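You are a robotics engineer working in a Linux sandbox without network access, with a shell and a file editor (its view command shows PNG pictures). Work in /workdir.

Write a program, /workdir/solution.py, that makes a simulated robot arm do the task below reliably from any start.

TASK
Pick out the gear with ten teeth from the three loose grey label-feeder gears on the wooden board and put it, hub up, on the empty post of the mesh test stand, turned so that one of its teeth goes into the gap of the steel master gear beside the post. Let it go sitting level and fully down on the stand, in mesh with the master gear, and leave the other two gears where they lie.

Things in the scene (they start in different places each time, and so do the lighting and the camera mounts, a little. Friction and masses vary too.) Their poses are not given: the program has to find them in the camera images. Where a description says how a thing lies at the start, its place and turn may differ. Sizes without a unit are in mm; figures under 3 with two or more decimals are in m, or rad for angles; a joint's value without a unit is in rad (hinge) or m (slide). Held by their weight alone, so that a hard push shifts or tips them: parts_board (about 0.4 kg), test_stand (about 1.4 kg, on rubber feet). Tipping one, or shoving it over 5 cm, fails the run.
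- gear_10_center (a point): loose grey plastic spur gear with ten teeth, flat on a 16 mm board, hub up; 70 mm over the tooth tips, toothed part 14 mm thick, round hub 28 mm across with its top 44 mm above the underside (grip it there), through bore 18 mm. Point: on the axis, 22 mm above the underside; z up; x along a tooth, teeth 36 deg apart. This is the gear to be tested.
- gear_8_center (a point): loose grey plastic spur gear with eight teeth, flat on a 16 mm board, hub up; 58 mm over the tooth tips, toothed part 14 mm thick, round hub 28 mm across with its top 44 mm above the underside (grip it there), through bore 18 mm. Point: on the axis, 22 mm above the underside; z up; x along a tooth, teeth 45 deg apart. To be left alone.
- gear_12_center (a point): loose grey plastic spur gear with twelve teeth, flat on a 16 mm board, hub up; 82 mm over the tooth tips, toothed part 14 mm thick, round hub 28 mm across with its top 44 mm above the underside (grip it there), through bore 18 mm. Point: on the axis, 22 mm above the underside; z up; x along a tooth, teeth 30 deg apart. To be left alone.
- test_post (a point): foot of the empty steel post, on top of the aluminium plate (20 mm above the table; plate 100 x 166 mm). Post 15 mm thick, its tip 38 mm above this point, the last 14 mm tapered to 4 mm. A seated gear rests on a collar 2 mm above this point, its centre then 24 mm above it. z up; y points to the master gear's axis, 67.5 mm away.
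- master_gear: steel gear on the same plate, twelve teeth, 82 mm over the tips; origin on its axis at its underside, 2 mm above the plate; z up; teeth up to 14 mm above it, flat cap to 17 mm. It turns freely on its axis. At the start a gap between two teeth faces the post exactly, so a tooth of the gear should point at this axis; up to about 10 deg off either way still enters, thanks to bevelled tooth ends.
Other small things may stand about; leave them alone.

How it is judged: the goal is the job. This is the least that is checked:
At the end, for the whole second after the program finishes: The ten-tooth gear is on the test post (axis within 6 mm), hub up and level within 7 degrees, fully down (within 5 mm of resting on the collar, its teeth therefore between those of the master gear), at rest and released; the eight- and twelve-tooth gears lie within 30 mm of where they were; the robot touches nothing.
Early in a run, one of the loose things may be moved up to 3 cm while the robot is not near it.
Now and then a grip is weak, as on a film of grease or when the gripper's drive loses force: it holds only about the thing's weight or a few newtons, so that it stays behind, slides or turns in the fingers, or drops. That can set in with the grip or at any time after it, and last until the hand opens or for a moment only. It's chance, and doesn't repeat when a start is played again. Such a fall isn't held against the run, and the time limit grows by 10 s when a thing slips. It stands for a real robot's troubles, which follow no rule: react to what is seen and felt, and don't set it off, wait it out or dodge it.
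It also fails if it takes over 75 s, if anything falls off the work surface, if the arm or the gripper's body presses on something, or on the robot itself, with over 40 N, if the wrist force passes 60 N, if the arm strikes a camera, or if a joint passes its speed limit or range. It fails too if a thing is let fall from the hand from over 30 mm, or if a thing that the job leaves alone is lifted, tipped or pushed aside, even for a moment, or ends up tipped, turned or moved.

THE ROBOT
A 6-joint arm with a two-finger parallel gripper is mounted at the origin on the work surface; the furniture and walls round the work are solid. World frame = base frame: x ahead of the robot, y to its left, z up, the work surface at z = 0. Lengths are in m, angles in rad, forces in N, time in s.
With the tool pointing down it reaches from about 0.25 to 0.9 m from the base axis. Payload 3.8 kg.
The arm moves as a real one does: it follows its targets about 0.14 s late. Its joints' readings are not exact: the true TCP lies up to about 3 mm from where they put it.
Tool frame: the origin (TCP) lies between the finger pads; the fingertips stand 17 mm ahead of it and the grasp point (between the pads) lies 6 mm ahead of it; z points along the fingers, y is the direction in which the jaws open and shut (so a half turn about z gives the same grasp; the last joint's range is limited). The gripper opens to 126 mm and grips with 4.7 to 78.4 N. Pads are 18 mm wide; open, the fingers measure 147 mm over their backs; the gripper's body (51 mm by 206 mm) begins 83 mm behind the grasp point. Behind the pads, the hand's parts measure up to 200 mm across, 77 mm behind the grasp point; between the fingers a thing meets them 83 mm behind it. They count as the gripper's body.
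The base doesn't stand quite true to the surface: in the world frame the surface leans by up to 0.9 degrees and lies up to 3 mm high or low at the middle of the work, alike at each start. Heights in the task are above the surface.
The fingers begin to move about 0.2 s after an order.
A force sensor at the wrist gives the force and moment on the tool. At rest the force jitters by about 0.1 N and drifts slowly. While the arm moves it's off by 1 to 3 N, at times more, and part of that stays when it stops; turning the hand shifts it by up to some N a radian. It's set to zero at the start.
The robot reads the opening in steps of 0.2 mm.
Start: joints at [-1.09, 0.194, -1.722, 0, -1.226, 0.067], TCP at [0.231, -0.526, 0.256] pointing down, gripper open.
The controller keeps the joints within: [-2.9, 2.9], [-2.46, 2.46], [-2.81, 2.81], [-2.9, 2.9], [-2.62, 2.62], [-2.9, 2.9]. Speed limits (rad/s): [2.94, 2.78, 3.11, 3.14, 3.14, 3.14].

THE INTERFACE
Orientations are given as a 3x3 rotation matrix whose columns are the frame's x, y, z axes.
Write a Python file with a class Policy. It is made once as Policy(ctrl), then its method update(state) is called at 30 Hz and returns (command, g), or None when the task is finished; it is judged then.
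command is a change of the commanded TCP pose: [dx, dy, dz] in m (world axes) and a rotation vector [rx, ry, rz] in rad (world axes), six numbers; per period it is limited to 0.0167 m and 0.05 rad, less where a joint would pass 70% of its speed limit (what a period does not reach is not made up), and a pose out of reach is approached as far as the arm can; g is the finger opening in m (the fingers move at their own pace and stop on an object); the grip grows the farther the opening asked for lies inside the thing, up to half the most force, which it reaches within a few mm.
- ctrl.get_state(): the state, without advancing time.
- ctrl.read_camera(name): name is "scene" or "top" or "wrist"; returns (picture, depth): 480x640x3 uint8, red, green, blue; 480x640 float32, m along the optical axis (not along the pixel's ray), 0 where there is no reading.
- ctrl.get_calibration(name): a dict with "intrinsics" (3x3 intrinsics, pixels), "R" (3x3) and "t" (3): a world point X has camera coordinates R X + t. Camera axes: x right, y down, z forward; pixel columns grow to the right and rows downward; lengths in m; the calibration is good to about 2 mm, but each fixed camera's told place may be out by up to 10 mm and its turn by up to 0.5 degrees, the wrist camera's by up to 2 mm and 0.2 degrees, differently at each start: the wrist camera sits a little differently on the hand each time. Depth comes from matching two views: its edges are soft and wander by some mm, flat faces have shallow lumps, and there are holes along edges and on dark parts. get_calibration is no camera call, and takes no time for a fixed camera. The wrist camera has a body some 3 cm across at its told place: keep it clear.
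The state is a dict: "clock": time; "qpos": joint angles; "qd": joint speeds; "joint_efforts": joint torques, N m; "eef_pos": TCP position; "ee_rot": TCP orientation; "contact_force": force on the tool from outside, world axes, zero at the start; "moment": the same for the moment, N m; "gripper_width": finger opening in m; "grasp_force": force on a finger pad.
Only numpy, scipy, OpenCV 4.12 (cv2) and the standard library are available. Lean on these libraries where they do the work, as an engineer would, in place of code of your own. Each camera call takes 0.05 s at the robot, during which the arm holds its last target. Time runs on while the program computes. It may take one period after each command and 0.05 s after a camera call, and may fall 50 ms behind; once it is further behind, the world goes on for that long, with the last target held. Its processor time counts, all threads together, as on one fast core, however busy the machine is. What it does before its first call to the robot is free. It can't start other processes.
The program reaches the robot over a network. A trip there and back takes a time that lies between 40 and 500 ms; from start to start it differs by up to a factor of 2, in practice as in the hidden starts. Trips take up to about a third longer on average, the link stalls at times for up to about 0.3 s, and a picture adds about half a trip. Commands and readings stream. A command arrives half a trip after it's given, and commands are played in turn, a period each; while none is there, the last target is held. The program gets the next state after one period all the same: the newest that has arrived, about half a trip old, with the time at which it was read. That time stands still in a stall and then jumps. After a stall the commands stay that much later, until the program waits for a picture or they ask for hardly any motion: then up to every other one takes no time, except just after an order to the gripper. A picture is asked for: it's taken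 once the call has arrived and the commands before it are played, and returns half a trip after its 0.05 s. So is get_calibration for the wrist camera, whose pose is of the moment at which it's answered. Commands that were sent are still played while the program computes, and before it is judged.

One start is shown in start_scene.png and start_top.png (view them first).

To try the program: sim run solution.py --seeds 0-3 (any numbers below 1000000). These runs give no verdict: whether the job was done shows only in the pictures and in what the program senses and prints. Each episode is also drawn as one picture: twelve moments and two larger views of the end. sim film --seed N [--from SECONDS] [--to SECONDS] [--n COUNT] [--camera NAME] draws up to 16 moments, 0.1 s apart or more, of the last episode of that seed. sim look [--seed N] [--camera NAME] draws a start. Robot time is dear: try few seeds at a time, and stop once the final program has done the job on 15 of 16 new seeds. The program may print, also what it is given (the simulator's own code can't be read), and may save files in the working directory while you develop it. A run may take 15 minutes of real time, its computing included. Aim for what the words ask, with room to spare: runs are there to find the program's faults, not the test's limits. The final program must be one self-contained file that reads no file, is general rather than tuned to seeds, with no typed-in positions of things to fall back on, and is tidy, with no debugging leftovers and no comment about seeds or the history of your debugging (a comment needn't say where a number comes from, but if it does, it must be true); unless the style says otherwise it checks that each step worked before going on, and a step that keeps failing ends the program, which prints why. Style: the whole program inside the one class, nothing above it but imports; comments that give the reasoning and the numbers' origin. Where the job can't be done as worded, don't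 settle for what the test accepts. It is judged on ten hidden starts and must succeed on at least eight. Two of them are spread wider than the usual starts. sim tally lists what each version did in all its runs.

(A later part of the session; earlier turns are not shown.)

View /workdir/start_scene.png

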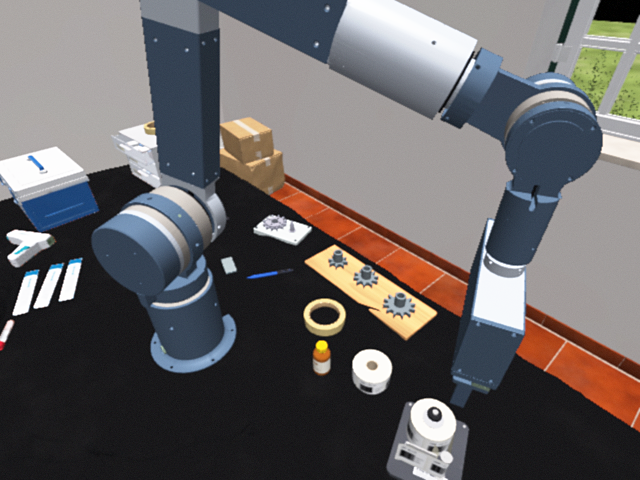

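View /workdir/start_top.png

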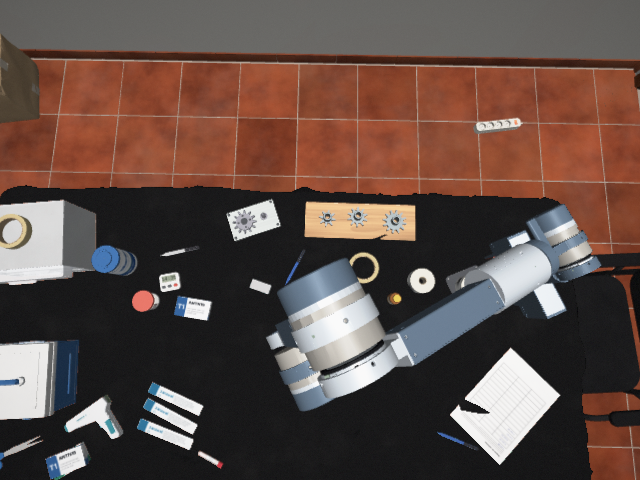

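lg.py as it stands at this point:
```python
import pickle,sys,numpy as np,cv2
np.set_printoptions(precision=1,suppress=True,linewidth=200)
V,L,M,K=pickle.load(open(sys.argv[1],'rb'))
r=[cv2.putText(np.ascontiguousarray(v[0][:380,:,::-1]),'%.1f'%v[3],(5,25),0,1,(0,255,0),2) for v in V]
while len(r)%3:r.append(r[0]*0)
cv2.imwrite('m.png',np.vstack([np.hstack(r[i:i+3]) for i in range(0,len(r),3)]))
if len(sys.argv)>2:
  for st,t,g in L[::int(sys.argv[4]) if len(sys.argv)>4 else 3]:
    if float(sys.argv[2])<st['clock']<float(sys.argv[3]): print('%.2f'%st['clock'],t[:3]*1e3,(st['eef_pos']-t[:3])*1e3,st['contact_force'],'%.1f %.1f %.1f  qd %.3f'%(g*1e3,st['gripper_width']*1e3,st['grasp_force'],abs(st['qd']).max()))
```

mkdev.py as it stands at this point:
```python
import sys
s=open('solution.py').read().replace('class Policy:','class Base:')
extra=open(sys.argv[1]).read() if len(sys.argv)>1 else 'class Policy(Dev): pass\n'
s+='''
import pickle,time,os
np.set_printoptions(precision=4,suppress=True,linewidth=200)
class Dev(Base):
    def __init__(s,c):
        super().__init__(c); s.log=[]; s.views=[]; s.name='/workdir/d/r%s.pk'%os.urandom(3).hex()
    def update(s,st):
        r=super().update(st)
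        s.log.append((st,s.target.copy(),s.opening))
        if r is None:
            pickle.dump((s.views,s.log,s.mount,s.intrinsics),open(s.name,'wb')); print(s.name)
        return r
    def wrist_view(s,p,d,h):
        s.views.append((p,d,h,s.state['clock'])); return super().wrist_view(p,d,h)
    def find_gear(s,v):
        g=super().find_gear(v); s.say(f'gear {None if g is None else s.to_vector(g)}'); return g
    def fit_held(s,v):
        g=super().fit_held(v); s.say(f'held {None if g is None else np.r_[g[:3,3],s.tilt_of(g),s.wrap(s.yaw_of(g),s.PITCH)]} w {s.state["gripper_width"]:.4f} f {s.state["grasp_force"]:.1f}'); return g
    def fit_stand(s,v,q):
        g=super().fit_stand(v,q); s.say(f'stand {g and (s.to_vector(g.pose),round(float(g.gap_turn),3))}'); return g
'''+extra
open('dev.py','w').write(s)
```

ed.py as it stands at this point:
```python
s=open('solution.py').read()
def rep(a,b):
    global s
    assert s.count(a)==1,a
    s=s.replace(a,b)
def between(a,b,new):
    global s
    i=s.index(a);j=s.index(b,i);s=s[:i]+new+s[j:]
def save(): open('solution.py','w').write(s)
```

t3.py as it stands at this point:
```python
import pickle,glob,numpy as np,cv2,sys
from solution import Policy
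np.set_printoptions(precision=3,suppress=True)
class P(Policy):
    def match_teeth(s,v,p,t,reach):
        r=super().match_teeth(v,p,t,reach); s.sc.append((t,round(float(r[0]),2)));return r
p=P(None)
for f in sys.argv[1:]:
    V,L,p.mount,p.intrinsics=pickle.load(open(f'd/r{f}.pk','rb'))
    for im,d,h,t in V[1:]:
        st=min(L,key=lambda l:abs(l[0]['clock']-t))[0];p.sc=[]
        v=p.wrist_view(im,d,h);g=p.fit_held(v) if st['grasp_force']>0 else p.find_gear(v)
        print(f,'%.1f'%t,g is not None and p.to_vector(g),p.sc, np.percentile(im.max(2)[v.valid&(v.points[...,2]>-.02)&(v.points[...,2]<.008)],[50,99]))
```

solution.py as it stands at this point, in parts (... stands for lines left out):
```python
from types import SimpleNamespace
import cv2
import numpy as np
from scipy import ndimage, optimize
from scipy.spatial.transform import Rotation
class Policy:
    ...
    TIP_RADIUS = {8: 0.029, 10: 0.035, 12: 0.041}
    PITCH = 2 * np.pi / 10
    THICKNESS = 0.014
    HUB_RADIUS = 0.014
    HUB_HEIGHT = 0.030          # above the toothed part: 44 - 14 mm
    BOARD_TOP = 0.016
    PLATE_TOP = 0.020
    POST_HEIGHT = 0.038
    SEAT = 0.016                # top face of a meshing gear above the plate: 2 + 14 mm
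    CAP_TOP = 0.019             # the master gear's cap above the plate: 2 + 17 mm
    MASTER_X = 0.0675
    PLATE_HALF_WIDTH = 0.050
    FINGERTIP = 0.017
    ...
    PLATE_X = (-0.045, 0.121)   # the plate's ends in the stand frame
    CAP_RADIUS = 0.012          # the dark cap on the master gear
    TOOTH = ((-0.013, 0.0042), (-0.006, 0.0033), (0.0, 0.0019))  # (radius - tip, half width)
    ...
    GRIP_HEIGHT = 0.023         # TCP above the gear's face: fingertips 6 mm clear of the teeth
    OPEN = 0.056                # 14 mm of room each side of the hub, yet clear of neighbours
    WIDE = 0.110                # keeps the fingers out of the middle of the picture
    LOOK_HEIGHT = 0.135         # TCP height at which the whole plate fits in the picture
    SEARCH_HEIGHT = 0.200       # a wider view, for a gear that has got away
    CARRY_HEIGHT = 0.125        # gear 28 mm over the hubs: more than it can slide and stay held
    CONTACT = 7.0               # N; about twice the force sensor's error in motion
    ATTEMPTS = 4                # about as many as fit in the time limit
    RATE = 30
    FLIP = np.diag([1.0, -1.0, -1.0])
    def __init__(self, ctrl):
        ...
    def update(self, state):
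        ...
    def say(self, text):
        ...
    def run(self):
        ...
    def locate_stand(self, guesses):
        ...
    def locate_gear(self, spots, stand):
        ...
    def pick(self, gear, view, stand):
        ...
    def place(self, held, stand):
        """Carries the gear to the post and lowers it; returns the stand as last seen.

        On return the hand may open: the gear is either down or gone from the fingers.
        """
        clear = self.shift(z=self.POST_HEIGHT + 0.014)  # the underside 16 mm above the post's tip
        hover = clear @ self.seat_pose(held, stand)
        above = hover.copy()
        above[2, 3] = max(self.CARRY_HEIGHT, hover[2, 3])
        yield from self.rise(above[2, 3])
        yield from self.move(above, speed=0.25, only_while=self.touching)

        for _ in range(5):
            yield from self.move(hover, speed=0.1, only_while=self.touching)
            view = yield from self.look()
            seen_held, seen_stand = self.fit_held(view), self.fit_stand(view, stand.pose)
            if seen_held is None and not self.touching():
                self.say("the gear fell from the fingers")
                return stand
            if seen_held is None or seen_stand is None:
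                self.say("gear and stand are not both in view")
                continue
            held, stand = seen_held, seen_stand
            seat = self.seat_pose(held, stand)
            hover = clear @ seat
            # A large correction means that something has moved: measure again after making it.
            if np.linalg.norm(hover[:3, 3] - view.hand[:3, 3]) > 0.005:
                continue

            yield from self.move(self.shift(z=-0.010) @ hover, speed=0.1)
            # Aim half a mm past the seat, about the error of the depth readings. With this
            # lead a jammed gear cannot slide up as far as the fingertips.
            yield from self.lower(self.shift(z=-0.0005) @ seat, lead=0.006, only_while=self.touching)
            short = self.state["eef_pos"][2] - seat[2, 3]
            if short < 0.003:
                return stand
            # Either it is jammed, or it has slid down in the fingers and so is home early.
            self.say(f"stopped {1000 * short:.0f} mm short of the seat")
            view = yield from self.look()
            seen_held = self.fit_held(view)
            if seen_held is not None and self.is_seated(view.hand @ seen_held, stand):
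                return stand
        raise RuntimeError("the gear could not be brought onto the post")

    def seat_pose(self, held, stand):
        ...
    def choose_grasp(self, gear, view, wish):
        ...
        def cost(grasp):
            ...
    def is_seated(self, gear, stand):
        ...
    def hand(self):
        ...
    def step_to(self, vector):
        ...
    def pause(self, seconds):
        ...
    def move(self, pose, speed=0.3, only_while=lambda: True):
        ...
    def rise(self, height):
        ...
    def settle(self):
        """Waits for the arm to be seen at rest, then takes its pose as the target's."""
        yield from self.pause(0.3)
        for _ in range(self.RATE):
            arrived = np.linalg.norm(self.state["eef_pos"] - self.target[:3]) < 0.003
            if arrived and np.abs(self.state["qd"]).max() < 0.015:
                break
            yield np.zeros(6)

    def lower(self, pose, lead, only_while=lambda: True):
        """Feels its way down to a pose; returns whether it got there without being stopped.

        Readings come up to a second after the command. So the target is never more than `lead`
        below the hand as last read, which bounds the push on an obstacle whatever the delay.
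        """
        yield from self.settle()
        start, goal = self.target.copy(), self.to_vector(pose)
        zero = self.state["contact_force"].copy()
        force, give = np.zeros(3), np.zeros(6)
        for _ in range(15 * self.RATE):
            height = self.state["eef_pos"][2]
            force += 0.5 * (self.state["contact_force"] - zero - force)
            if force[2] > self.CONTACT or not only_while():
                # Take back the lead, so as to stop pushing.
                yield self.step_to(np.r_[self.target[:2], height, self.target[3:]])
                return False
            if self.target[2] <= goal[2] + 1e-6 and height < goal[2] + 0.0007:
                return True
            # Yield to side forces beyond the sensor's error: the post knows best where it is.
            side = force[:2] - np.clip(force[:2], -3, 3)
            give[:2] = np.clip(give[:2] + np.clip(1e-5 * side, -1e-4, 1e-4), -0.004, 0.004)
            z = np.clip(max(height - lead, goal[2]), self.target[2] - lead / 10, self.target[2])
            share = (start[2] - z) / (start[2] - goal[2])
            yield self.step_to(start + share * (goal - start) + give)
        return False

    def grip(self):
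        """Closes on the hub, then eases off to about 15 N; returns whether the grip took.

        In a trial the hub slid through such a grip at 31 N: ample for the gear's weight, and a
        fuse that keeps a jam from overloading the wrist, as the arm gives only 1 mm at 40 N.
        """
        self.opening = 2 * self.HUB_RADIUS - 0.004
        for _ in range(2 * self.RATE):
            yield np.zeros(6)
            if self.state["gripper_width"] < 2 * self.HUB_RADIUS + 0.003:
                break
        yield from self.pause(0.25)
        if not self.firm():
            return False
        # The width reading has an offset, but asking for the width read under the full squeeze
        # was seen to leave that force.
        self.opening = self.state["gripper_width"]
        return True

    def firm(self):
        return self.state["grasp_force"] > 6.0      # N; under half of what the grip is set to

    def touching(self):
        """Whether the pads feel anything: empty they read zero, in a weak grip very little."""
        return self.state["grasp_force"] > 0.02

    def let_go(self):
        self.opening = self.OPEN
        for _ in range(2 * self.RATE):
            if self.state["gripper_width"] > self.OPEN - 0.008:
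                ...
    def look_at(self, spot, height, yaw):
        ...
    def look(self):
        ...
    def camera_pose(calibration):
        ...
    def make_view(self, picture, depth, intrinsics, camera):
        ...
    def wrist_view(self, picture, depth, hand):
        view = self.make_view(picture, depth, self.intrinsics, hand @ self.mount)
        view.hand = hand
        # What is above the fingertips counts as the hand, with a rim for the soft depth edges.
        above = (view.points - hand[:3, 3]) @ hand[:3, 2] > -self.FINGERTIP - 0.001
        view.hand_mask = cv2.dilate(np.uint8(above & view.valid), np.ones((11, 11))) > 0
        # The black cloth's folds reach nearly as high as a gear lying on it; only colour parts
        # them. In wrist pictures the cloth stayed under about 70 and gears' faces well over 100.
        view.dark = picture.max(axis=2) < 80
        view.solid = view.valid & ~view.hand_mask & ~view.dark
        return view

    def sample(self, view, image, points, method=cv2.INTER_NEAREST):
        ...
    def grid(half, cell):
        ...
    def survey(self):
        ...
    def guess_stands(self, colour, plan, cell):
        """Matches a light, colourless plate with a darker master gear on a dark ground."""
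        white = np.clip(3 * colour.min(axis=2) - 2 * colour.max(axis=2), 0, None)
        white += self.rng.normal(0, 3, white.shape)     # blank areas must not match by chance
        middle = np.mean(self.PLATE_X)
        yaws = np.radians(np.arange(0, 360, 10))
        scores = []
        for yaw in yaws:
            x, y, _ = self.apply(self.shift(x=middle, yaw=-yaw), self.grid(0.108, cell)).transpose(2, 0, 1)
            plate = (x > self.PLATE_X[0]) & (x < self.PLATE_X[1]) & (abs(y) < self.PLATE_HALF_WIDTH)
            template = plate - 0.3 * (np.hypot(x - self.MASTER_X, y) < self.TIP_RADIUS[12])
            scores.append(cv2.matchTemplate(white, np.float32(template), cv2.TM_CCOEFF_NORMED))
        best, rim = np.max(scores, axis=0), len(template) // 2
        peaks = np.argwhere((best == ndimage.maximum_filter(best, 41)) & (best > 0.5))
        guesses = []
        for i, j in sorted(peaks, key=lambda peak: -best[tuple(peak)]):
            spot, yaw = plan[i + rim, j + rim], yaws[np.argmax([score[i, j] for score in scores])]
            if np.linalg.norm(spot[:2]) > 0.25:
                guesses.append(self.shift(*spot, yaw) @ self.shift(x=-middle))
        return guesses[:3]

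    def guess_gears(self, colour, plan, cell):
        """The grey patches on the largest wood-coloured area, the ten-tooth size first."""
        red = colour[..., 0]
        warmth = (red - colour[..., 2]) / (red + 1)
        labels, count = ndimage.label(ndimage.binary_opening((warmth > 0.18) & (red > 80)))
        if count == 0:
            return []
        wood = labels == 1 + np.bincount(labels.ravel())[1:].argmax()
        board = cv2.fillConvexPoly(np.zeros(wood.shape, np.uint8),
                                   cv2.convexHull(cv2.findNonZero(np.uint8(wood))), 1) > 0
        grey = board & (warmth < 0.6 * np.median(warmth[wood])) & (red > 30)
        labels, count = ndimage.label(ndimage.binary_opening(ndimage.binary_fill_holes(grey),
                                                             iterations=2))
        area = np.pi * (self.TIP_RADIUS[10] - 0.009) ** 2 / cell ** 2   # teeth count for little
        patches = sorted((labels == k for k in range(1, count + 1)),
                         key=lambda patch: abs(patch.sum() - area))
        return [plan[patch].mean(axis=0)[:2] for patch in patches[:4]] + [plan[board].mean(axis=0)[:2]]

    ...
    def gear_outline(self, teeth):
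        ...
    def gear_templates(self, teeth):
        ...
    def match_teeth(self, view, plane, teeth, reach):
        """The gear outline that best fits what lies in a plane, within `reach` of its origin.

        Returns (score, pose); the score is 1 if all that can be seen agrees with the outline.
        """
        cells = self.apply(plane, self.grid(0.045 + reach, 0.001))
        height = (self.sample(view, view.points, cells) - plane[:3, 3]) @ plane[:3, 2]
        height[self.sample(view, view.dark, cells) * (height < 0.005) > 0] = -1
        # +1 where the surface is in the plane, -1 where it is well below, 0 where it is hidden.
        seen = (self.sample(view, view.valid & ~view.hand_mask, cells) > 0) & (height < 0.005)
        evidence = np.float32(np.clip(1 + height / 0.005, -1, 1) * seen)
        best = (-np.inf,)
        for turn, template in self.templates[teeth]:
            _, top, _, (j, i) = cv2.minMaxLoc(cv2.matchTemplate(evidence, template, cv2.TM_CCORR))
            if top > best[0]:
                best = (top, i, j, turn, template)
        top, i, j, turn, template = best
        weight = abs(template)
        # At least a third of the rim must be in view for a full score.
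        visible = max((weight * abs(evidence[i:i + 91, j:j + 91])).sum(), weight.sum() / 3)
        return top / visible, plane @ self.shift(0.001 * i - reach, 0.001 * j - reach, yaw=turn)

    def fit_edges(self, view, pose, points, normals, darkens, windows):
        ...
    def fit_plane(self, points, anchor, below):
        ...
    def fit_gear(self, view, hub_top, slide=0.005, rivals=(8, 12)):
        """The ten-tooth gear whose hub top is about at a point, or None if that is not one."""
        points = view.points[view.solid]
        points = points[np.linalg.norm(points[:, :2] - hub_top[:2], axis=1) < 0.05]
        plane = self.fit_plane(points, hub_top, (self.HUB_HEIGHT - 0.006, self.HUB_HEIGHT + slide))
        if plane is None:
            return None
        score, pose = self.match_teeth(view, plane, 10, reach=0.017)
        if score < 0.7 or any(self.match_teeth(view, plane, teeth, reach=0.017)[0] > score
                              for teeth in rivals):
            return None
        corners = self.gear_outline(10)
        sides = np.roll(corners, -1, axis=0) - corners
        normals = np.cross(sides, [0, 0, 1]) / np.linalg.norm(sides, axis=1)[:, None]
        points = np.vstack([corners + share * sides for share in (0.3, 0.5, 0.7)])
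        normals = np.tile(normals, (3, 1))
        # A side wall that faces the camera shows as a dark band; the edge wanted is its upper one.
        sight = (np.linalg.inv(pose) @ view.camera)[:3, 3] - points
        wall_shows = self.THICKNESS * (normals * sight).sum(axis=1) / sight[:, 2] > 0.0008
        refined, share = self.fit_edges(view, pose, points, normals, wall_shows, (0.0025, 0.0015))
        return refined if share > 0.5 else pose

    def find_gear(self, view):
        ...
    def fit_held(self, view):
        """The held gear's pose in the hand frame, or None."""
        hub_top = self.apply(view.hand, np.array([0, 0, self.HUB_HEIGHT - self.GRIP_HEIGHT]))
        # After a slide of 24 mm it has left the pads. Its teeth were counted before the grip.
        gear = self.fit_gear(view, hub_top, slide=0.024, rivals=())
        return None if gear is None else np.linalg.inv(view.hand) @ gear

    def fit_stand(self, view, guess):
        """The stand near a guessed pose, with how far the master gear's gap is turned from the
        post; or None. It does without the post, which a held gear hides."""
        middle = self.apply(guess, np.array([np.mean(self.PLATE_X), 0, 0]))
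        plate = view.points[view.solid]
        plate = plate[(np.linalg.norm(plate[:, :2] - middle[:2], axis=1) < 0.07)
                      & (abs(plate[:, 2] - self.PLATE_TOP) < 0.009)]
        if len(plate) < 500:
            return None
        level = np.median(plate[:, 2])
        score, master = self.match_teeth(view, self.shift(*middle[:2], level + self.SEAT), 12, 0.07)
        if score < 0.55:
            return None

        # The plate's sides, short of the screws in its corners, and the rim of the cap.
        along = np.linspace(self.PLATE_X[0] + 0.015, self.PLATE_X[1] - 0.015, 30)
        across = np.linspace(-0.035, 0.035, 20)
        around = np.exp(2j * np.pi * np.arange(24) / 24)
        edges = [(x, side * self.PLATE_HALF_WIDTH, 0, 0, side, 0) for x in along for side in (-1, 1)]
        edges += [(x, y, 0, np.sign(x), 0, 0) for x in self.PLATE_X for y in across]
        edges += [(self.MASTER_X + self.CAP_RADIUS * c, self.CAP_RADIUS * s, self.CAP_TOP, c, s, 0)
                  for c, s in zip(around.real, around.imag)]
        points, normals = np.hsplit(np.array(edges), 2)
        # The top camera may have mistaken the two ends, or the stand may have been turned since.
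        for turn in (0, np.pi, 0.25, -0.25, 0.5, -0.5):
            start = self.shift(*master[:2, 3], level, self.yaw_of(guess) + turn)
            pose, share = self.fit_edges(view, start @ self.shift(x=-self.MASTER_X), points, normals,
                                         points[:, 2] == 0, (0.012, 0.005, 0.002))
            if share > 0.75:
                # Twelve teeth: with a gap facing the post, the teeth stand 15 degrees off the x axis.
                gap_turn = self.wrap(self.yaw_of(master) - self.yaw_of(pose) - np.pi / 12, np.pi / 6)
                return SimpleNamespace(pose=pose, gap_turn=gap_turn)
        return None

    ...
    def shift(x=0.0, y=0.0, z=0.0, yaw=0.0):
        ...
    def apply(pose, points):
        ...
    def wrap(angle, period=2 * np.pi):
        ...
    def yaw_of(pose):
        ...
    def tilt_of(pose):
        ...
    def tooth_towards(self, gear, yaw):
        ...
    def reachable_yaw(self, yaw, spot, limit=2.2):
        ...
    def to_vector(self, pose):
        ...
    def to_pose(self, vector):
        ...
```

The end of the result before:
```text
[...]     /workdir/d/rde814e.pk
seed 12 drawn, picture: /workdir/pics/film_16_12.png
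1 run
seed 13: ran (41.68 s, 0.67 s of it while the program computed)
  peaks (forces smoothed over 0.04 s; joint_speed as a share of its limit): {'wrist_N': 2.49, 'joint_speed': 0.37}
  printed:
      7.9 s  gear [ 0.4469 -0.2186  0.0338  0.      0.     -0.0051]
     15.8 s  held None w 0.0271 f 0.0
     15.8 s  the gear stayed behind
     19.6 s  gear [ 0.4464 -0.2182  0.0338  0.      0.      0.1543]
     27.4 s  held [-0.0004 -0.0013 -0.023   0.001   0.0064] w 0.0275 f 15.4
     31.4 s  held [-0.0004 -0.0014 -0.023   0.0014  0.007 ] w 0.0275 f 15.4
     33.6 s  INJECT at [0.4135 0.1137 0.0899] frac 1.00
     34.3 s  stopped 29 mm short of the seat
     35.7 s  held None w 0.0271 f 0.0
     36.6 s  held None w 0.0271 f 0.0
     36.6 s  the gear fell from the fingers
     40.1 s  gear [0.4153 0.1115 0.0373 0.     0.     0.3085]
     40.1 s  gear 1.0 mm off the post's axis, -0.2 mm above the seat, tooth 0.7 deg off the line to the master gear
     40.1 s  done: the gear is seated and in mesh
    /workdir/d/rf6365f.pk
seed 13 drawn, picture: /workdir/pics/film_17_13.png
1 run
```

```bash
cd /workdir; python3 lg.py d/rf6365f.pk 12.6 15.5 2; . ./inj.sh; inj 14 'f>.5' 1 .0011; inj 15 'f>.9 and z<.085' 1 .0011
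cat > x4.py <<'E'
class Policy(Dev):
    # forced jam: first insertion is half a tooth off
    k=0
    def seat_pose(s,h,st):
        p=super().seat_pose(h,st); s.k+=1
        return p@s.shift(yaw=s.PITCH/2) if s.k<=2 else p
E
python3 mkdev.py x4.py; sim run dev.py --seeds 16
```

```text
12.68 [ 446.4 -218.5   56.6] [-0.2  0.2  3.3] [ 1.  -0.3 -0.1] 56.0 55.9 0.0  qd 0.018
12.73 [ 446.4 -218.5   56.6] [-0.   0.1  3. ] [ 0.8 -0.3  0. ] 56.0 55.9 0.0  qd 0.027
12.80 [ 446.4 -218.5   56.6] [ 0.4 -0.   2.4] [ 1.2 -0.1  0.2] 56.0 55.9 0.0  qd 0.035
12.86 [ 446.4 -218.5   56.6] [0.3 0.  1.6] [ 1.2 -0.4  0.3] 56.0 55.9 0.0  qd 0.026
12.94 [ 446.4 -218.5   56.6] [0.1 0.1 0.5] [ 0.9 -0.2  0.3] 24.0 55.9 0.0  qd 0.016
13.01 [ 446.4 -218.5   56.6] [-0.   0.2  0. ] [ 0.9 -0.3  0.3] 24.0 55.9 0.0  qd 0.007
13.07 [ 446.4 -218.5   56.6] [-0.   0.2 -0.1] [ 1.  -0.2  0.5] 24.0 55.9 0.0  qd 0.004
13.15 [ 446.4 -218.5   56.6] [ 0.   0.1 -0.1] [ 0.9 -0.4  0.3] 24.0 55.9 0.0  qd 0.002
13.22 [ 446.4 -218.5   56.6] [ 0.   0.1 -0.1] [ 0.7 -0.5  0.2] 24.0 55.9 0.0  qd 0.003
13.28 [ 446.4 -218.5   56.6] [ 0.   0.1 -0.1] [ 1.  -0.4  0.2] 24.0 55.9 0.0  qd 0.004
13.32 [ 446.4 -218.5   56.6] [ 0.   0.1 -0.1] [ 0.8 -0.5  0.2] 24.0 55.9 0.0  qd 0.003
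13.39 [ 446.4 -218.5   56.6] [ 0.   0.1 -0.1] [ 0.9 -0.4  0.3] 24.0 55.9 0.0  qd 0.003
13.46 [ 446.4 -218.5   56.6] [ 0.   0.1 -0.1] [ 1.  -0.3  0.2] 24.0 55.9 0.0  qd 0.003
13.51 [ 446.4 -218.5   56.6] [ 0.   0.1 -0.1] [ 0.9 -0.5  0.4] 24.0 55.0 0.0  qd 0.003
13.51 [ 446.4 -218.5   56.6] [ 0.   0.1 -0.1] [ 0.9 -0.5  0.4] 24.0 55.0 0.0  qd 0.003
13.51 [ 446.4 -218.5   56.6] [ 0.   0.1 -0.1] [ 0.9 -0.5  0.4] 24.0 55.0 0.0  qd 0.003
13.74 [ 446.4 -218.5   56.6] [ 0.1  0.1 -0.1] [ 1.  -0.2  0. ] 24.0 27.1 39.2  qd 0.003
13.81 [ 446.4 -218.5   56.6] [ 0.1  0.1 -0.1] [ 0.9 -0.1 -0.1] 24.0 27.1 39.2  qd 0.002
13.83 [ 446.4 -218.5   56.6] [ 0.1  0.1 -0.1] [ 1.  -0.3 -0.1] 24.0 27.1 39.2  qd 0.003
13.90 [ 446.4 -218.5   56.6] [ 0.1  0.4 -0.1] [ 0.6 -1.   1.4] 24.0 27.1 39.2  qd 0.002
14.00 [ 446.4 -218.5   56.6] [ 0.1  0.4 -0.1] [ 0.6 -1.   1.4] 27.1 27.1 39.2  qd 0.004
14.08 [ 446.4 -218.5   57.2] [ 0.1  0.4 -0.7] [ 0.4 -1.2  1.4] 27.1 27.1 39.2  qd 0.004
14.13 [ 446.4 -218.5   59.3] [ 0.1  0.4 -2.8] [ 0.5 -1.   1.2] 27.1 27.1 39.2  qd 0.001
14.20 [ 446.4 -218.5   63.4] [ 0.1  0.4 -6.9] [ 0.5 -1.   1.4] 27.1 27.1 39.2  qd 0.002
14.27 [ 446.4 -218.5   69.1] [  0.1   0.4 -12.6] [ 0.6 -1.2  1.5] 27.1 27.1 39.2  qd 0.002
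14.35 [ 446.4 -218.5   75. ] [  0.1   0.4 -18.6] [ 0.9 -0.6  0.4] 27.1 26.4 39.2  qd 0.004
14.42 [ 446.4 -218.5   80. ] [  0.1   0.4 -23.6] [ 1.2 -0.6  0.2] 27.1 26.4 39.2  qd 0.003
14.48 [ 446.4 -218.5   83.1] [  0.1   0.4 -26.7] [ 1.1 -0.5  0.3] 27.1 26.4 39.2  qd 0.003
14.53 [ 446.4 -218.5   84.4] [  0.1   0.4 -27.9] [ 1.3 -0.6  0.2] 27.1 26.4 39.2  qd 0.002
14.60 [ 446.4 -218.5   84.6] [  0.1   0.4 -28.1] [ 0.9 -0.3 -0.5] 27.1 26.9 0.4  qd 0.004
14.68 [ 446.4 -218.5   84.6] [ -0.3   0.5 -27.7] [ 2.1 -0.4 -1.1] 27.1 27.1 0.2  qd 0.107
14.75 [ 446.4 -218.5   84.6] [ -2.6   1.5 -24.3] [ 0.8 -0.  -0.8] 27.1 27.1 0.2  qd 0.193
14.81 [ 446.4 -218.5   84.6] [ -3.9   2.  -19.7] [ 0.4 -0.3 -1. ] 27.1 27.1 0.1  qd 0.192
14.87 [ 446.4 -218.5   84.6] [ -3.7   1.9 -13.9] [-0.4 -0.  -0.7] 27.1 27.1 0.2  qd 0.174
14.94 [ 446.4 -218.5   84.6] [-1.9  1.2 -6.6] [ 0.7 -0.6  0.5] 27.1 27.1 0.0  qd 0.126
15.01 [ 446.4 -218.5   84.6] [-0.1  0.5 -2.1] [ 1.3 -0.6  0.2] 27.1 27.1 0.0  qd 0.064
15.08 [ 446.4 -218.5   84.6] [ 0.6 -0.1  0. ] [ 0.6 -0.6  0.5] 27.1 27.1 0.0  qd 0.029
15.11 [ 446.4 -218.5   84.6] [ 0.5 -0.1  0.2] [ 0.9 -0.4  0.1] 27.1 27.1 0.0  qd 0.023
15.17 [ 446.2 -218.6   84.7] [ 0.4 -0.1 -0. ] [ 0.7 -0.3  0.1] 56.0 27.1 0.0  qd 0.012
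seed 14: ran (51.68 s, 0.63 s of it while the program computed)
  peaks (forces smoothed over 0.04 s; joint_speed as a share of its limit): {'wrist_N': 18.85, 'joint_speed': 0.46}
  printed:
      9.3 s  gear [ 0.4591 -0.135   0.0314  0.      0.      0.3344]
     18.5 s  held [-0.0006 -0.0006 -0.0228  0.0007  0.0005] w 0.0267 f 11.7
     19.8 s  INJECT at [ 0.4552 -0.0006  0.125 ] frac 0.52
     22.3 s  held None w 0.0264 f 0.0
     22.3 s  the gear fell from the fingers
     26.5 s  gear [0.4617 0.0331 0.0239 0.3362 0.0101 0.346 ]
     35.6 s  held [-0.0005 -0.0004 -0.0232  0.0161 -0.0015] w 0.0269 f 14.2
     39.0 s  held [-0.0002 -0.0004 -0.0232  0.016  -0.0005] w 0.0269 f 14.2
     49.9 s  gear [0.4527 0.1245 0.0352 0.     0.     0.3115]
     49.9 s  gear 0.9 mm off the post's axis, -0.2 mm above the seat, tooth -0.8 deg off the line to the master gear
     49.9 s  done: the gear is seated and in mesh
    /workdir/d/r869004.pk
seed 14 drawn, picture: /workdir/pics/film_18_14.png
1 run
seed 15: ran (33.17 s, 0.65 s of it while the program computed)
  peaks (forces smoothed over 0.04 s; joint_speed as a share of its limit): {'wrist_N': 2.5, 'joint_speed': 0.3}
  printed:
      9.0 s  gear [ 0.4221 -0.1723  0.0321  0.      0.      0.1148]
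     16.3 s  held [-0.0001  0.0016 -0.0231  0.0012 -0.0173] w 0.0275 f 14.6
     20.9 s  held [ 0.      0.0017 -0.0231  0.0008 -0.0183] w 0.0275 f 14.6
     22.7 s  held [-0.0001  0.0015 -0.0231  0.0012 -0.0148] w 0.0275 f 14.6
     25.1 s  INJECT at [0.4385 0.343  0.0845] frac 1.03
     25.8 s  stopped 27 mm short of the seat
     27.4 s  held None w 0.0271 f 0.0
     28.2 s  held None w 0.0271 f 0.0
     28.2 s  the gear fell from the fingers
     31.6 s  gear [0.4378 0.3425 0.0336 0.     0.     0.0405]
     31.6 s  gear 0.6 mm off the post's axis, -0.1 mm above the seat, tooth -0.9 deg off the line to the master gear
     31.6 s  done: the gear is seated and in mesh
    /workdir/d/r8f03d5.pk
seed 15 drawn, picture: /workdir/pics/film_19_15.png
1 run
seed 16: ran (65.06 s, 0.77 s of it while the program computed)
  peaks (forces smoothed over 0.04 s; joint_speed as a share of its limit): {'wrist_N': 24.18, 'joint_speed': 0.33}
  printed:
      5.2 s  stand (array([0.4142, 0.0978, 0.0222, 0.    , 0.    , 1.6489]), 0.009)
      8.7 s  gear [ 0.4374 -0.1273  0.0341  0.      0.      0.5038]
     17.9 s  held [-0.0004 -0.     -0.0232  0.0007  0.0011] w 0.0267 f 4.6
     17.9 s  the gear is not held well: setting it down
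     26.8 s  gear [ 0.4374 -0.1266  0.0338  0.      0.      0.5014]
     35.8 s  held [-0.0005  0.     -0.0233  0.0006 -0.0012] w 0.0267 f 11.7
     39.8 s  held [-0.0004  0.0001 -0.0233  0.0008 -0.0021] w 0.0267 f 11.7
     39.8 s  stand (array([0.4147, 0.0974, 0.022 , 0.    , 0.    , 1.6478]), 0.01)
     45.7 s  stopped 11 mm short of the seat
     46.8 s  held None w 0.0267 f 12.2
     49.7 s  held [-0.0001 -0.     -0.022   0.0779  0.0003] w 0.0267 f 11.8
     49.7 s  stand (array([0.4128, 0.0973, 0.0221, 0.    , 0.    , 1.6385]), -0.015)
     52.1 s  held [-0.0001 -0.     -0.022   0.078  -0.0004] w 0.0267 f 11.8
     52.1 s  stand (array([0.4123, 0.098 , 0.022 , 0.    , 0.    , 1.639 ]), -0.016)
     63.3 s  gear [0.4127 0.0972 0.038  0.     0.     0.4042]
     63.3 s  stand (array([0.4132, 0.0962, 0.0223, 0.    , 0.    , 1.6386]), -0.015)
     63.3 s  gear 1.1 mm off the post's axis, -0.2 mm above the seat, tooth 1.3 deg off the line to the master gear
     63.3 s  done: the gear is seated and in mesh
    /workdir/d/r0a57a1.pk
seed 16 drawn, picture: /workdir/pics/film_20_16.png
1 run
```

```bash
cd /workdir; python3 - <<'E'
from ed import *
between("    def grip(self):","    def touching",'''    def grip(self):
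        """Closes on the hub; returns whether the grip took."""
        self.opening = self.SQUEEZE
        for _ in range(2 * self.RATE):
            yield np.zeros(6)
            if self.state["gripper_width"] < 2 * self.HUB_RADIUS + 0.003:
                break
        yield from self.pause(0.2)
        return self.firm()

    def ease_grip(self):
        """Goes from the full squeeze to a light grip, for setting the gear down.

        Asking for the width that is read under the full squeeze was seen to leave about 15 N,
        and the hub to slide through that at about 30 N. This is a fuse for the wrist in a jam,
        as the arm itself gives only 1 mm at 40 N. It is not for carrying: the hub's width varies
        by about 1 mm as it turns, enough to undo so light a grip.
        """
        if self.opening == self.SQUEEZE and self.firm():
            self.opening = self.state["gripper_width"]

    def firm(self):
        return self.state["grasp_force"] > 20.0     # N; half of the full squeeze

''')
rep('''    WIDE =''','''    SQUEEZE = 0.024             # 4 mm inside the hub, for the full 39 N
    WIDE =''')
rep('''            share = (start[2] - z)''','''            if z - goal[2] < 0.026:     # from here on a fall would be short and harmless
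                self.ease_grip()
            share = (start[2] - z)''')
rep('''            # Either it is jammed, or it has slid down in the fingers and so is home early.
''','''            # It is jammed, or has slid down in the fingers and is home early, or has left them.
''')
rep('''            if seen_held is not None and self.is_seated(view.hand @ seen_held, stand):
                return stand
''','''            if not self.touching() or (seen_held is not None
                                       and self.is_seated(view.hand @ seen_held, stand)):
                return stand
            self.opening = self.SQUEEZE
            yield from self.pause(0.3)
''')
save()
E
cat > x5.py <<'E'
class Policy(Dev):
    # emulates a 12 mm slide: grips high, and reports the nominal hold for the first LIES fits
    k=0
    def pick(s,*a):
        s.GRIP_HEIGHT=.035
        r=yield from super().pick(*a)
        s.GRIP_HEIGHT=.023
        if r is not None: r[2,3]=-.023
        return r
    def fit_held(s,v):
        g=super().fit_held(v); s.k+=1
        if 1<s.k<=LIES and g is not None: g[2,3]=-.023
        return g
E
for a in "17 1" "18 2"; do set -- $a; sed s/LIES/$2/ x5.py > x3.py; python3 mkdev.py x3.py; sim run dev.py --seeds $1; done
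```

```text
seed 17: ran (32.63 s, 0.55 s of it while the program computed)
  peaks (forces smoothed over 0.04 s; joint_speed as a share of its limit): {'wrist_N': 9.38, 'joint_speed': 0.27}
  printed:
      4.6 s  stand (array([0.4235, 0.1841, 0.0201, 0.    , 0.    , 1.6685]), -0.01)
      8.7 s  gear [ 0.3925 -0.4092  0.0345  0.      0.      0.4378]
     15.9 s  held [-0.0004 -0.     -0.035   0.0003 -0.0101] w 0.0267 f 39.2
     20.7 s  held [-0.0002  0.     -0.035   0.0005 -0.0106] w 0.0267 f 39.2
     20.7 s  stand (array([0.4246, 0.1663, 0.02  , 0.    , 0.    , 1.6674]), -0.009)
     22.4 s  held [-0.0003  0.0001 -0.035   0.0006 -0.0104] w 0.0267 f 39.2
     22.4 s  stand (array([0.4249, 0.1664, 0.0204, 0.    , 0.    , 1.6676]), -0.01)
     31.1 s  gear [0.4259 0.1653 0.0363 0.     0.     0.4239]
     31.1 s  stand (array([0.426 , 0.165 , 0.0205, 0.    , 0.    , 1.6663]), -0.008)
     31.1 s  gear 0.4 mm off the post's axis, -0.2 mm above the seat, tooth 0.8 deg off the line to the master gear
     31.1 s  done: the gear is seated and in mesh
    /workdir/d/r47e6c5.pk
seed 17 drawn, picture: /workdir/pics/film_21_17.png
1 run
seed 18: ran (43.38 s, 0.64 s of it while the program computed)
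  peaks (forces smoothed over 0.04 s; joint_speed as a share of its limit): {'wrist_N': 39.08, 'joint_speed': 0.3}
  printed:
      5.0 s  stand (array([0.391 , 0.2342, 0.0193, 0.    , 0.    , 1.3534]), -0.009)
      8.7 s  gear [ 0.4226 -0.1611  0.032   0.      0.     -0.0028]
     16.9 s  held [-0.0005 -0.0007 -0.0347  0.0011 -0.1606] w 0.0262 f 39.2
     21.2 s  held [-0.0005 -0.0007 -0.0348  0.0007 -0.1601] w 0.0262 f 39.2
     21.2 s  stand (array([0.391 , 0.234 , 0.0191, 0.    , 0.    , 1.3547]), -0.011)
     26.2 s  stopped 11 mm short of the seat
     28.1 s  held None w 0.0267 f 16.9
     30.6 s  held [-0.0009 -0.0005 -0.0319  0.0015 -0.1578] w 0.0264 f 39.2
     30.6 s  stand (array([0.3899, 0.2333, 0.0193, 0.    , 0.    , 1.3474]), -0.004)
     32.3 s  held [-0.001  -0.0005 -0.0319  0.0011 -0.1613] w 0.0264 f 39.2
     32.3 s  stand (array([0.3896, 0.2331, 0.0191, 0.    , 0.    , 1.3476]), -0.004)
     41.7 s  gear [0.3898 0.2328 0.0352 0.     0.     0.096 ]
     41.7 s  stand (array([0.3901, 0.2325, 0.0194, 0.    , 0.    , 1.348 ]), -0.004)
     41.7 s  gear 0.4 mm off the post's axis, -0.2 mm above the seat, tooth 0.3 deg off the line to the master gear
     41.7 s  done: the gear is seated and in mesh
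    /workdir/d/r1bee88.pk
seed 18 drawn, picture: /workdir/pics/film_22_18.png
1 run
```

```bash
cd /workdir; python3 - <<'E'
from ed import *
between("        # After a slide of 24 mm","    def fit_stand",'''        # Allow for a slide in steps smaller than the gear's thickness, so that what lies under
        # it stays out of the fit; after 24 mm it has left the pads. Its teeth are already counted.
        for slide in (0.005, 0.015, 0.024):
            gear = self.fit_gear(view, hub_top, slide, rivals=())
            if gear is not None:
                return np.linalg.inv(view.hand) @ gear
        return None

''')
rep('''            self.opening = self.state["gripper_width"]
''','''            self.opening = self.state["gripper_width"] + 0.0001
''')
rep('''        Asking for the width that is read under the full squeeze was seen to leave about 15 N,
        and the hub to slide through that at about 30 N. This is a fuse for the wrist in a jam,
        as the arm itself gives only 1 mm at 40 N. It is not for carrying: the hub's width varies
        by about 1 mm as it turns, enough to undo so light a grip.
''','''        In a trial, asking for 0.1 mm more than the width read under the full squeeze left 14 N,
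        and the hub slid through that at 31 N. This is a fuse for the wrist in a jam, as the arm
        itself gives only 1 mm at 40 N. It is not for carrying: the hub's width varies by about
        1 mm as it turns, enough to undo so light a grip.
''')
rep('''"""Waits for the arm to be seen at rest, then takes its pose as the target's."""''','''"""Waits until the arm is seen at rest, or for as long as that should take."""''')
rep('''            x, y, _ = self.apply(self.shift(x=middle, yaw=-yaw), self.grid(0.108, cell)).transpose(2, 0, 1)
''','''            cells = self.apply(self.shift(x=middle, yaw=-yaw), self.grid(0.108, cell))
            x, y = cells[..., 0], cells[..., 1]
''')
rep('''        return [plan[patch].mean(axis=0)[:2] for patch in patches[:4]] + [plan[board].mean(axis=0)[:2]]''','''        return [plan[patch].mean(axis=0)[:2] for patch in patches[:4] + [board]]''')
rep('''"""The grey patches on the largest wood-coloured area, the ten-tooth size first."""''','''"""The grey patches on the largest wood-coloured area, the ten-tooth size first, and as
        a last resort the middle of that area."""''')
rep('''        if score < 0.7 or any''','''        # The right outline was seen to score 0.8 or more; a wrong one can come near, but lower.
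        if score < 0.7 or any''')
rep('''        height[self.sample(view, view.dark, cells) * (height < 0.005) > 0] = -1
''','''        height[(self.sample(view, view.dark, cells) > 0) & (height < 0.005)] = -1
''')
rep('''In wrist pictures the cloth stayed under about 70 and gears' faces well over 100.''','''In wrist pictures the cloth read about 25 to 50 and gears' faces well over 100.''')
rep('''        """The ten-tooth gear whose hub top is about at a point, or None if that is not one."""''','''        """The ten-tooth gear whose hub top is at a point or up to `slide` below it; None if
        there is none, or if one of the rival tooth counts fits better."""''')
save()
E
OMP_NUM_THREADS=1 python3 t3.py 1bee88 0a57a1 | cut -c1-130; awk 'length>104{print FILENAME": "FNR": "length}' solution.py; sed -n 1,345p solution.py
```

```text
1bee88 8.7 [ 0.423 -0.161  0.032  0.     0.    -0.003] [(10, 0.97), (8, 0.53), (12, 0.55)] [ 35. 108.]
1bee88 10.8 [ 0.422 -0.161  0.032  0.     0.    -0.004] [(10, 0.96), (8, 0.6), (12, 0.59)] [ 36. 119.]
1bee88 16.9 [-0.001 -0.001 -0.035 -0.     0.001 -0.789] [(10, 0.97)] [ 36. 122.]
1bee88 21.2 [-0.    -0.001 -0.035  0.001 -0.    -1.417] [(10, 0.97)] [ 27. 200.]
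1bee88 28.1 [-0.001 -0.    -0.032 -0.001  0.    -1.415] [(10, 0.86)] [ 25. 189.]
1bee88 30.6 [-0.001 -0.    -0.032  0.001 -0.001 -1.414] [(10, 0.93)] [ 27. 202.]
1bee88 32.3 [-0.001 -0.001 -0.032  0.001  0.    -1.418] [(10, 0.95)] [ 30. 214.]
1bee88 41.7 [0.39  0.233 0.035 0.    0.    0.096] [(10, 0.91), (8, 0.49), (12, 0.52)] [ 26. 203.]
0a57a1 8.7 [ 0.437 -0.127  0.034  0.     0.     0.504] [(10, 0.96), (8, 0.5), (12, 0.56)] [35. 92.]
0a57a1 11.0 [ 0.437 -0.125  0.034  0.     0.     0.502] [(10, 0.97), (8, 0.61), (12, 0.6)] [ 36. 104.]
0a57a1 17.9 [-0.    -0.    -0.023  0.001  0.    -1.255] [(10, 0.97)] [ 36. 106.]
0a57a1 26.8 [ 0.437 -0.127  0.034  0.     0.     0.502] [(10, 0.96), (8, 0.54), (12, 0.55)] [35. 97.]
0a57a1 29.0 [ 0.437 -0.126  0.034  0.     0.     0.502] [(10, 0.96), (8, 0.62), (12, 0.61)] [ 35. 104.]
0a57a1 35.8 [-0.001  0.    -0.023  0.     0.001  5.025] [(10, 0.95)] [ 36. 106.]
0a57a1 39.8 [-0.     0.    -0.023 -0.    -0.001  4.396] [(10, 0.95)] [ 29. 230.]
0a57a1 46.8 [ 0.    -0.    -0.022  0.103  0.023 -1.889] [(10, 0.96)] [ 28. 223.]
0a57a1 49.7 [-0.    -0.    -0.022  0.077  0.014 -1.884] [(10, 0.95)] [ 29. 230.]
0a57a1 52.1 [-0.    -0.    -0.022  0.07  -0.035 -1.257] [(10, 0.96)] [ 28. 225.]
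0a57a1 63.3 [0.413 0.097 0.038 0.    0.    0.404] [(10, 0.92), (8, 0.5), (12, 0.51)] [ 28. 226.]
solution.py: 701: 105
from types import SimpleNamespace

import cv2
import numpy as np
from scipy import ndimage, optimize
from scipy.spatial.transform import Rotation


class Policy:
    """Puts the ten-tooth gear on the test post, in mesh with the master gear.

    The top camera gives the rough layout. All that needs precision is measured with the wrist
    camera: depth finds a part and counts its teeth, colour edges (which do not wander as depth
    edges do) refine its pose. Held gear and stand are last measured in one and the same picture,
    so that the errors of the camera mount and of the joint readings largely cancel.

    Poses are 4x4 matrices with z up; lengths in m, angles in rad.
      hand:  the tool frame turned half a turn about x; the camera sits on its +x side
      gear:  origin on the axis in the top face of the toothed part, x along a tooth
      stand: origin at the foot of the post, x towards the master gear
    The job is a generator that yields one motion command a period.
    """

    # Sizes from the task description.
    TIP_RADIUS = {8: 0.029, 10: 0.035, 12: 0.041}
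    PITCH = 2 * np.pi / 10
    THICKNESS = 0.014
    HUB_RADIUS = 0.014
    HUB_HEIGHT = 0.030          # above the toothed part: 44 - 14 mm
    BOARD_TOP = 0.016
    PLATE_TOP = 0.020
    POST_HEIGHT = 0.038
    SEAT = 0.016                # top face of a meshing gear above the plate: 2 + 14 mm
    CAP_TOP = 0.019             # the master gear's cap above the plate: 2 + 17 mm
    MASTER_X = 0.0675
    PLATE_HALF_WIDTH = 0.050
    FINGERTIP = 0.017

    # Sizes measured in wrist pictures.
    PLATE_X = (-0.045, 0.121)   # the plate's ends in the stand frame
    CAP_RADIUS = 0.012          # the dark cap on the master gear
    TOOTH = ((-0.013, 0.0042), (-0.006, 0.0033), (0.0, 0.0019))  # (radius - tip, half width)

    # Choices.
    GRIP_HEIGHT = 0.023         # TCP above the gear's face: fingertips 6 mm clear of the teeth
    OPEN = 0.056                # 14 mm of room each side of the hub, yet clear of neighbours
    SQUEEZE = 0.024             # 4 mm inside the hub, for the full 39 N
    WIDE = 0.110                # keeps the fingers out of the middle of the picture
    LOOK_HEIGHT = 0.135         # TCP height at which the whole plate fits in the picture
    SEARCH_HEIGHT = 0.200       # a wider view, for a gear that has got away
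    CARRY_HEIGHT = 0.125        # gear 28 mm over the hubs: more than it can slide and stay held
    CONTACT = 7.0               # N; about twice the force sensor's error in motion
    ATTEMPTS = 4                # about as many as fit in the time limit
    RATE = 30
    FLIP = np.diag([1.0, -1.0, -1.0])

    def __init__(self, ctrl):
        self.ctrl = ctrl
        self.state = None
        self.target = None      # commanded hand pose: x, y, z, roll, pitch, yaw
        self.opening = self.WIDE
        self.mount = None       # wrist camera in the hand frame
        self.intrinsics = None
        self.last_felt = None   # where the gear was last seen lying or felt in the fingers
        self.rng = np.random.default_rng(0)
        self.templates = {teeth: self.gear_templates(teeth) for teeth in self.TIP_RADIUS}
        self.job = self.run()

    def update(self, state):
        self.state = state
        if self.touching():
            self.last_felt = state["eef_pos"][:2].copy()
        try:
            return next(self.job), self.opening
        except StopIteration:
            return None
        except RuntimeError as reason:
            print(f"Stopped: {reason}")
            return None

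    def say(self, text):
        print(f"{self.state['clock']:5.1f} s  {text}")

    # ------------------------------------------------------------------ the job

    def run(self):
        self.target = self.to_vector(self.hand())
        stand_guesses, spots = self.survey()
        stand = yield from self.locate_stand(stand_guesses)
        for attempt in range(self.ATTEMPTS + 1):
            gear, view = yield from self.locate_gear(spots, stand)
            if np.linalg.norm(gear[:2, 3] - stand.pose[:2, 3]) < self.MASTER_X:
                stand = self.fit_stand(view, stand.pose) or stand
                if self.is_seated(gear, stand):
                    self.say("done: the gear is seated and in mesh")
                    return
            if attempt == self.ATTEMPTS:
                break
            self.last_felt = gear[:2, 3]
            held = yield from self.pick(gear, view, stand)
            if held is not None:
                stand = yield from self.place(held, stand)
            yield from self.let_go()
            # Whatever happened, the next picture decides. The gear should be where it was last
            # felt; if it fell and rolled, try along the way from the post back to where it lay.
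            spots = [self.last_felt, *np.linspace(stand.pose[:2, 3], gear[:2, 3], 3)]
        raise RuntimeError(f"the gear is not seated after {self.ATTEMPTS} attempts")

    def locate_stand(self, guesses):
        for guess in guesses:
            # Aim past the plate's middle: the picture reaches further back than ahead.
            spot = self.apply(guess, np.array([self.MASTER_X, 0, 0]))
            view = yield from self.look_at(spot, self.LOOK_HEIGHT, self.yaw_of(guess))
            stand = self.fit_stand(view, guess)
            if stand:
                return stand
        raise RuntimeError("the test stand was not found")

    def locate_gear(self, spots, stand):
        """Looks at one spot after another; returns the ten-tooth gear's pose and the view."""
        height = self.LOOK_HEIGHT
        for spot in spots:
            view = yield from self.look_at(spot, height, self.yaw_of(stand.pose))
            gear = self.find_gear(view)
            if gear is not None and np.linalg.norm(gear[:2, 3] - view.camera[:2, 3]) > 0.05:
                # Seen aslant, the hub hides teeth and what stands behind it: look from above.
                view = yield from self.look_at(gear[:2, 3], self.LOOK_HEIGHT, self.target[5])
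                gear = self.find_gear(view)
            if gear is not None:
                return gear, view
            height = self.SEARCH_HEIGHT
        raise RuntimeError("the ten-tooth gear was not found lying hub up")

    def pick(self, gear, view, stand):
        """Grips the hub and lifts; returns the gear's pose in the hand, or None."""
        grasp = self.choose_grasp(gear, view, self.yaw_of(stand.pose))
        self.opening = self.OPEN
        # 40 mm up, the fingertips are 16 mm above the hub. Look again: it may have been moved.
        yield from self.move(grasp @ self.shift(z=0.040))
        view = yield from self.look()
        gear = self.fit_gear(view, self.apply(gear, np.array([0, 0, self.HUB_HEIGHT])))
        if gear is None:
            self.say("the gear is no longer where it was seen")
            return None
        grasp = self.tooth_towards(gear, self.yaw_of(grasp)) @ self.shift(z=self.GRIP_HEIGHT)
        yield from self.move(grasp @ self.shift(z=0.028), speed=0.1)
        if not (yield from self.lower(grasp, lead=0.012)):
            self.say("the fingers met something on the way down")
            return None

        if not (yield from self.grip()):
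            self.say("no firm grip on the hub")
            return None

        # Check the hold at 28 mm: the fingers are clear of a gear left behind, yet a fall is short.
        yield from self.move(grasp @ self.shift(z=0.028), speed=0.1)
        held = self.fit_held((yield from self.look()))
        if held is None and not self.touching():
            self.say("the gear stayed behind")
            return None
        if held is None or abs(held[2, 3] + self.GRIP_HEIGHT) > 0.006 or not self.firm():
            self.say("the gear is not held well: setting it down")
            yield from self.lower(grasp, lead=0.005, only_while=self.touching)
            return None
        return held

    def place(self, held, stand):
        """Carries the gear to the post and lowers it; returns the stand as last seen.

        On return the hand may open: the gear is either down or gone from the fingers.
        """
        clear = self.shift(z=self.POST_HEIGHT + 0.014)  # the underside 16 mm above the post's tip
        hover = clear @ self.seat_pose(held, stand)
        above = hover.copy()
        above[2, 3] = max(self.CARRY_HEIGHT, hover[2, 3])
        yield from self.rise(above[2, 3])
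        yield from self.move(above, speed=0.25, only_while=self.touching)

        for _ in range(5):
            yield from self.move(hover, speed=0.1, only_while=self.touching)
            view = yield from self.look()
            seen_held, seen_stand = self.fit_held(view), self.fit_stand(view, stand.pose)
            if seen_held is None and not self.touching():
                self.say("the gear fell from the fingers")
                return stand
            if seen_held is None or seen_stand is None:
                self.say("gear and stand are not both in view")
                continue
            held, stand = seen_held, seen_stand
            seat = self.seat_pose(held, stand)
            hover = clear @ seat
            # A large correction means that something has moved: measure again after making it.
            if np.linalg.norm(hover[:3, 3] - view.hand[:3, 3]) > 0.005:
                continue

            yield from self.move(self.shift(z=-0.010) @ hover, speed=0.1)
            # Aim half a mm past the seat, about the error of the depth readings. With this
            # lead a jammed gear cannot slide up as far as the fingertips.
            yield from self.lower(self.shift(z=-0.0005) @ seat, lead=0.006, only_while=self.touching)
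            short = self.state["eef_pos"][2] - seat[2, 3]
            if short < 0.003:
                return stand
            # It is jammed, or has slid down in the fingers and is home early, or has left them.
            self.say(f"stopped {1000 * short:.0f} mm short of the seat")
            view = yield from self.look()
            seen_held = self.fit_held(view)
            if not self.touching() or (seen_held is not None
                                       and self.is_seated(view.hand @ seen_held, stand)):
                return stand
            self.opening = self.SQUEEZE
            yield from self.pause(0.3)
        raise RuntimeError("the gear could not be brought onto the post")

    def seat_pose(self, held, stand):
        """The hand pose that seats the held gear with a tooth in the master gear's gap."""
        # Meshing gears turn opposite ways, in the inverse ratio of their teeth.
        gear = stand.pose @ self.shift(z=self.SEAT, yaw=-stand.gap_turn * 12 / 10)
        options = [gear @ self.shift(yaw=k * self.PITCH) @ np.linalg.inv(held) for k in range(10)]
        wish = self.reachable_yaw(self.yaw_of(stand.pose), stand.pose[:2, 3])
        return min(options, key=lambda pose: abs(self.wrap(self.yaw_of(pose) - wish)))

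    def choose_grasp(self, gear, view, wish):
        """Of the ten grasps with a tooth towards the camera, the free one nearest a yaw."""
        wish = self.reachable_yaw(wish, gear[:2, 3])
        near = view.points[view.valid & ~view.hand_mask]
        near = near[np.linalg.norm(near - gear[:3, 3], axis=1) < 0.08]

        def cost(grasp):
            # The open fingers' swept space: pads 18 mm wide, 10.5 mm thick, and a few mm more.
            x, y, z = self.apply(np.linalg.inv(grasp), near).T
            in_the_way = (abs(x) < 0.013) & (abs(abs(y) - self.OPEN / 2 - 0.005) < 0.010) \
                & (z > -self.FINGERTIP - 0.001)
            turn = abs(self.to_vector(grasp)[5] - wish)
            # On a tilted gear, level jaws keep the long gripper body off the table.
            return turn + 0.05 * in_the_way.sum() + 6 * abs(grasp[2, 1])

        grasps = [gear @ self.shift(z=self.GRIP_HEIGHT, yaw=k * self.PITCH) for k in range(10)]
        usable = [grasp for grasp in grasps if np.isclose(
            self.to_vector(grasp)[5], self.reachable_yaw(self.yaw_of(grasp), gear[:2, 3], 2.6))]
        return min(usable, key=cost)

    def is_seated(self, gear, stand):
        """On the axis, level and down, with about half of the task's tolerances."""
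        pose = np.linalg.inv(stand.pose) @ gear
        off_axis, high = np.linalg.norm(pose[:2, 3]), pose[2, 3] - self.SEAT
        tooth = self.wrap(self.yaw_of(pose), self.PITCH)
        self.say(f"gear {1000 * off_axis:.1f} mm off the post's axis, {1000 * high:.1f} mm above "
                 f"the seat, tooth {np.degrees(tooth):.1f} deg off the line to the master gear")
        return off_axis < 0.0035 and abs(high) < 0.0025 and self.tilt_of(pose) < np.radians(4)

    # ------------------------------------------------------------------ motion

    def hand(self):
        pose = np.eye(4)
        pose[:3, :3], pose[:3, 3] = self.state["ee_rot"] @ self.FLIP, self.state["eef_pos"]
        return pose

    def step_to(self, vector):
        """The command that takes the target to a nearby pose vector."""
        turn = Rotation.from_euler("xyz", vector[3:]) \
            * Rotation.from_euler("xyz", self.target[3:]).inv()
        command = np.r_[vector[:3] - self.target[:3], turn.as_rotvec()]
        self.target = vector
        return command

    def pause(self, seconds):
        for _ in range(round(seconds * self.RATE)):
            yield np.zeros(6)

    def move(self, pose, speed=0.3, only_while=lambda: True):
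        """A straight move with smooth ends; at 1.1 rad/s no joint nears its speed limit."""
        change = self.to_vector(pose) - self.target
        cruise = max(np.linalg.norm(change[:3]) / speed, np.linalg.norm(change[3:]) / 1.1)
        shares = np.convolve(np.ones(int(cruise * self.RATE) + 1), np.hanning(13)[1:-1])
        for share in shares / shares.sum():
            if not only_while():
                return
            yield self.step_to(self.target + share * change)

    def rise(self, height):
        if self.target[2] < height:
            yield from self.move(self.to_pose(np.r_[self.target[:2], height, self.target[3:]]), 0.15)

    def settle(self):
        """Waits until the arm is seen at rest, or for as long as that should take."""
        yield from self.pause(0.3)
        for _ in range(self.RATE):
            arrived = np.linalg.norm(self.state["eef_pos"] - self.target[:3]) < 0.003
            if arrived and np.abs(self.state["qd"]).max() < 0.015:
                break
            yield np.zeros(6)

    def lower(self, pose, lead, only_while=lambda: True):
        """Feels its way down to a pose; returns whether it got there without being stopped.

        Readings come up to a second after the command. So the target is never more than `lead`
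        below the hand as last read, which bounds the push on an obstacle whatever the delay.
        """
        yield from self.settle()
        start, goal = self.target.copy(), self.to_vector(pose)
        zero = self.state["contact_force"].copy()
        force, give = np.zeros(3), np.zeros(6)
        for _ in range(15 * self.RATE):
            height = self.state["eef_pos"][2]
            force += 0.5 * (self.state["contact_force"] - zero - force)
            if force[2] > self.CONTACT or not only_while():
                # Take back the lead, so as to stop pushing.
                yield self.step_to(np.r_[self.target[:2], height, self.target[3:]])
                return False
            if self.target[2] <= goal[2] + 1e-6 and height < goal[2] + 0.0007:
                return True
            # Yield to side forces beyond the sensor's error: the post knows best where it is.
            side = force[:2] - np.clip(force[:2], -3, 3)
            give[:2] = np.clip(give[:2] + np.clip(1e-5 * side, -1e-4, 1e-4), -0.004, 0.004)
            z = np.clip(max(height - lead, goal[2]), self.target[2] - lead / 10, self.target[2])
            if z - goal[2] < 0.026:     # from here on a fall would be short and harmless
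                self.ease_grip()
            share = (start[2] - z) / (start[2] - goal[2])
            yield self.step_to(start + share * (goal - start) + give)
        return False

    def grip(self):
        """Closes on the hub; returns whether the grip took."""
        self.opening = self.SQUEEZE
        for _ in range(2 * self.RATE):
            yield np.zeros(6)
            if self.state["gripper_width"] < 2 * self.HUB_RADIUS + 0.003:
                break
        yield from self.pause(0.2)
        return self.firm()

    def ease_grip(self):
        """Goes from the full squeeze to a light grip, for setting the gear down.

        In a trial, asking for 0.1 mm more than the width read under the full squeeze left 14 N,
        and the hub slid through that at 31 N. This is a fuse for the wrist in a jam, as the arm
        itself gives only 1 mm at 40 N. It is not for carrying: the hub's width varies by about
        1 mm as it turns, enough to undo so light a grip.
        """
        if self.opening == self.SQUEEZE and self.firm():
            self.opening = self.state["gripper_width"] + 0.0001

    def firm(self):
        return self.state["grasp_force"] > 20.0     # N; half of the full squeeze
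```

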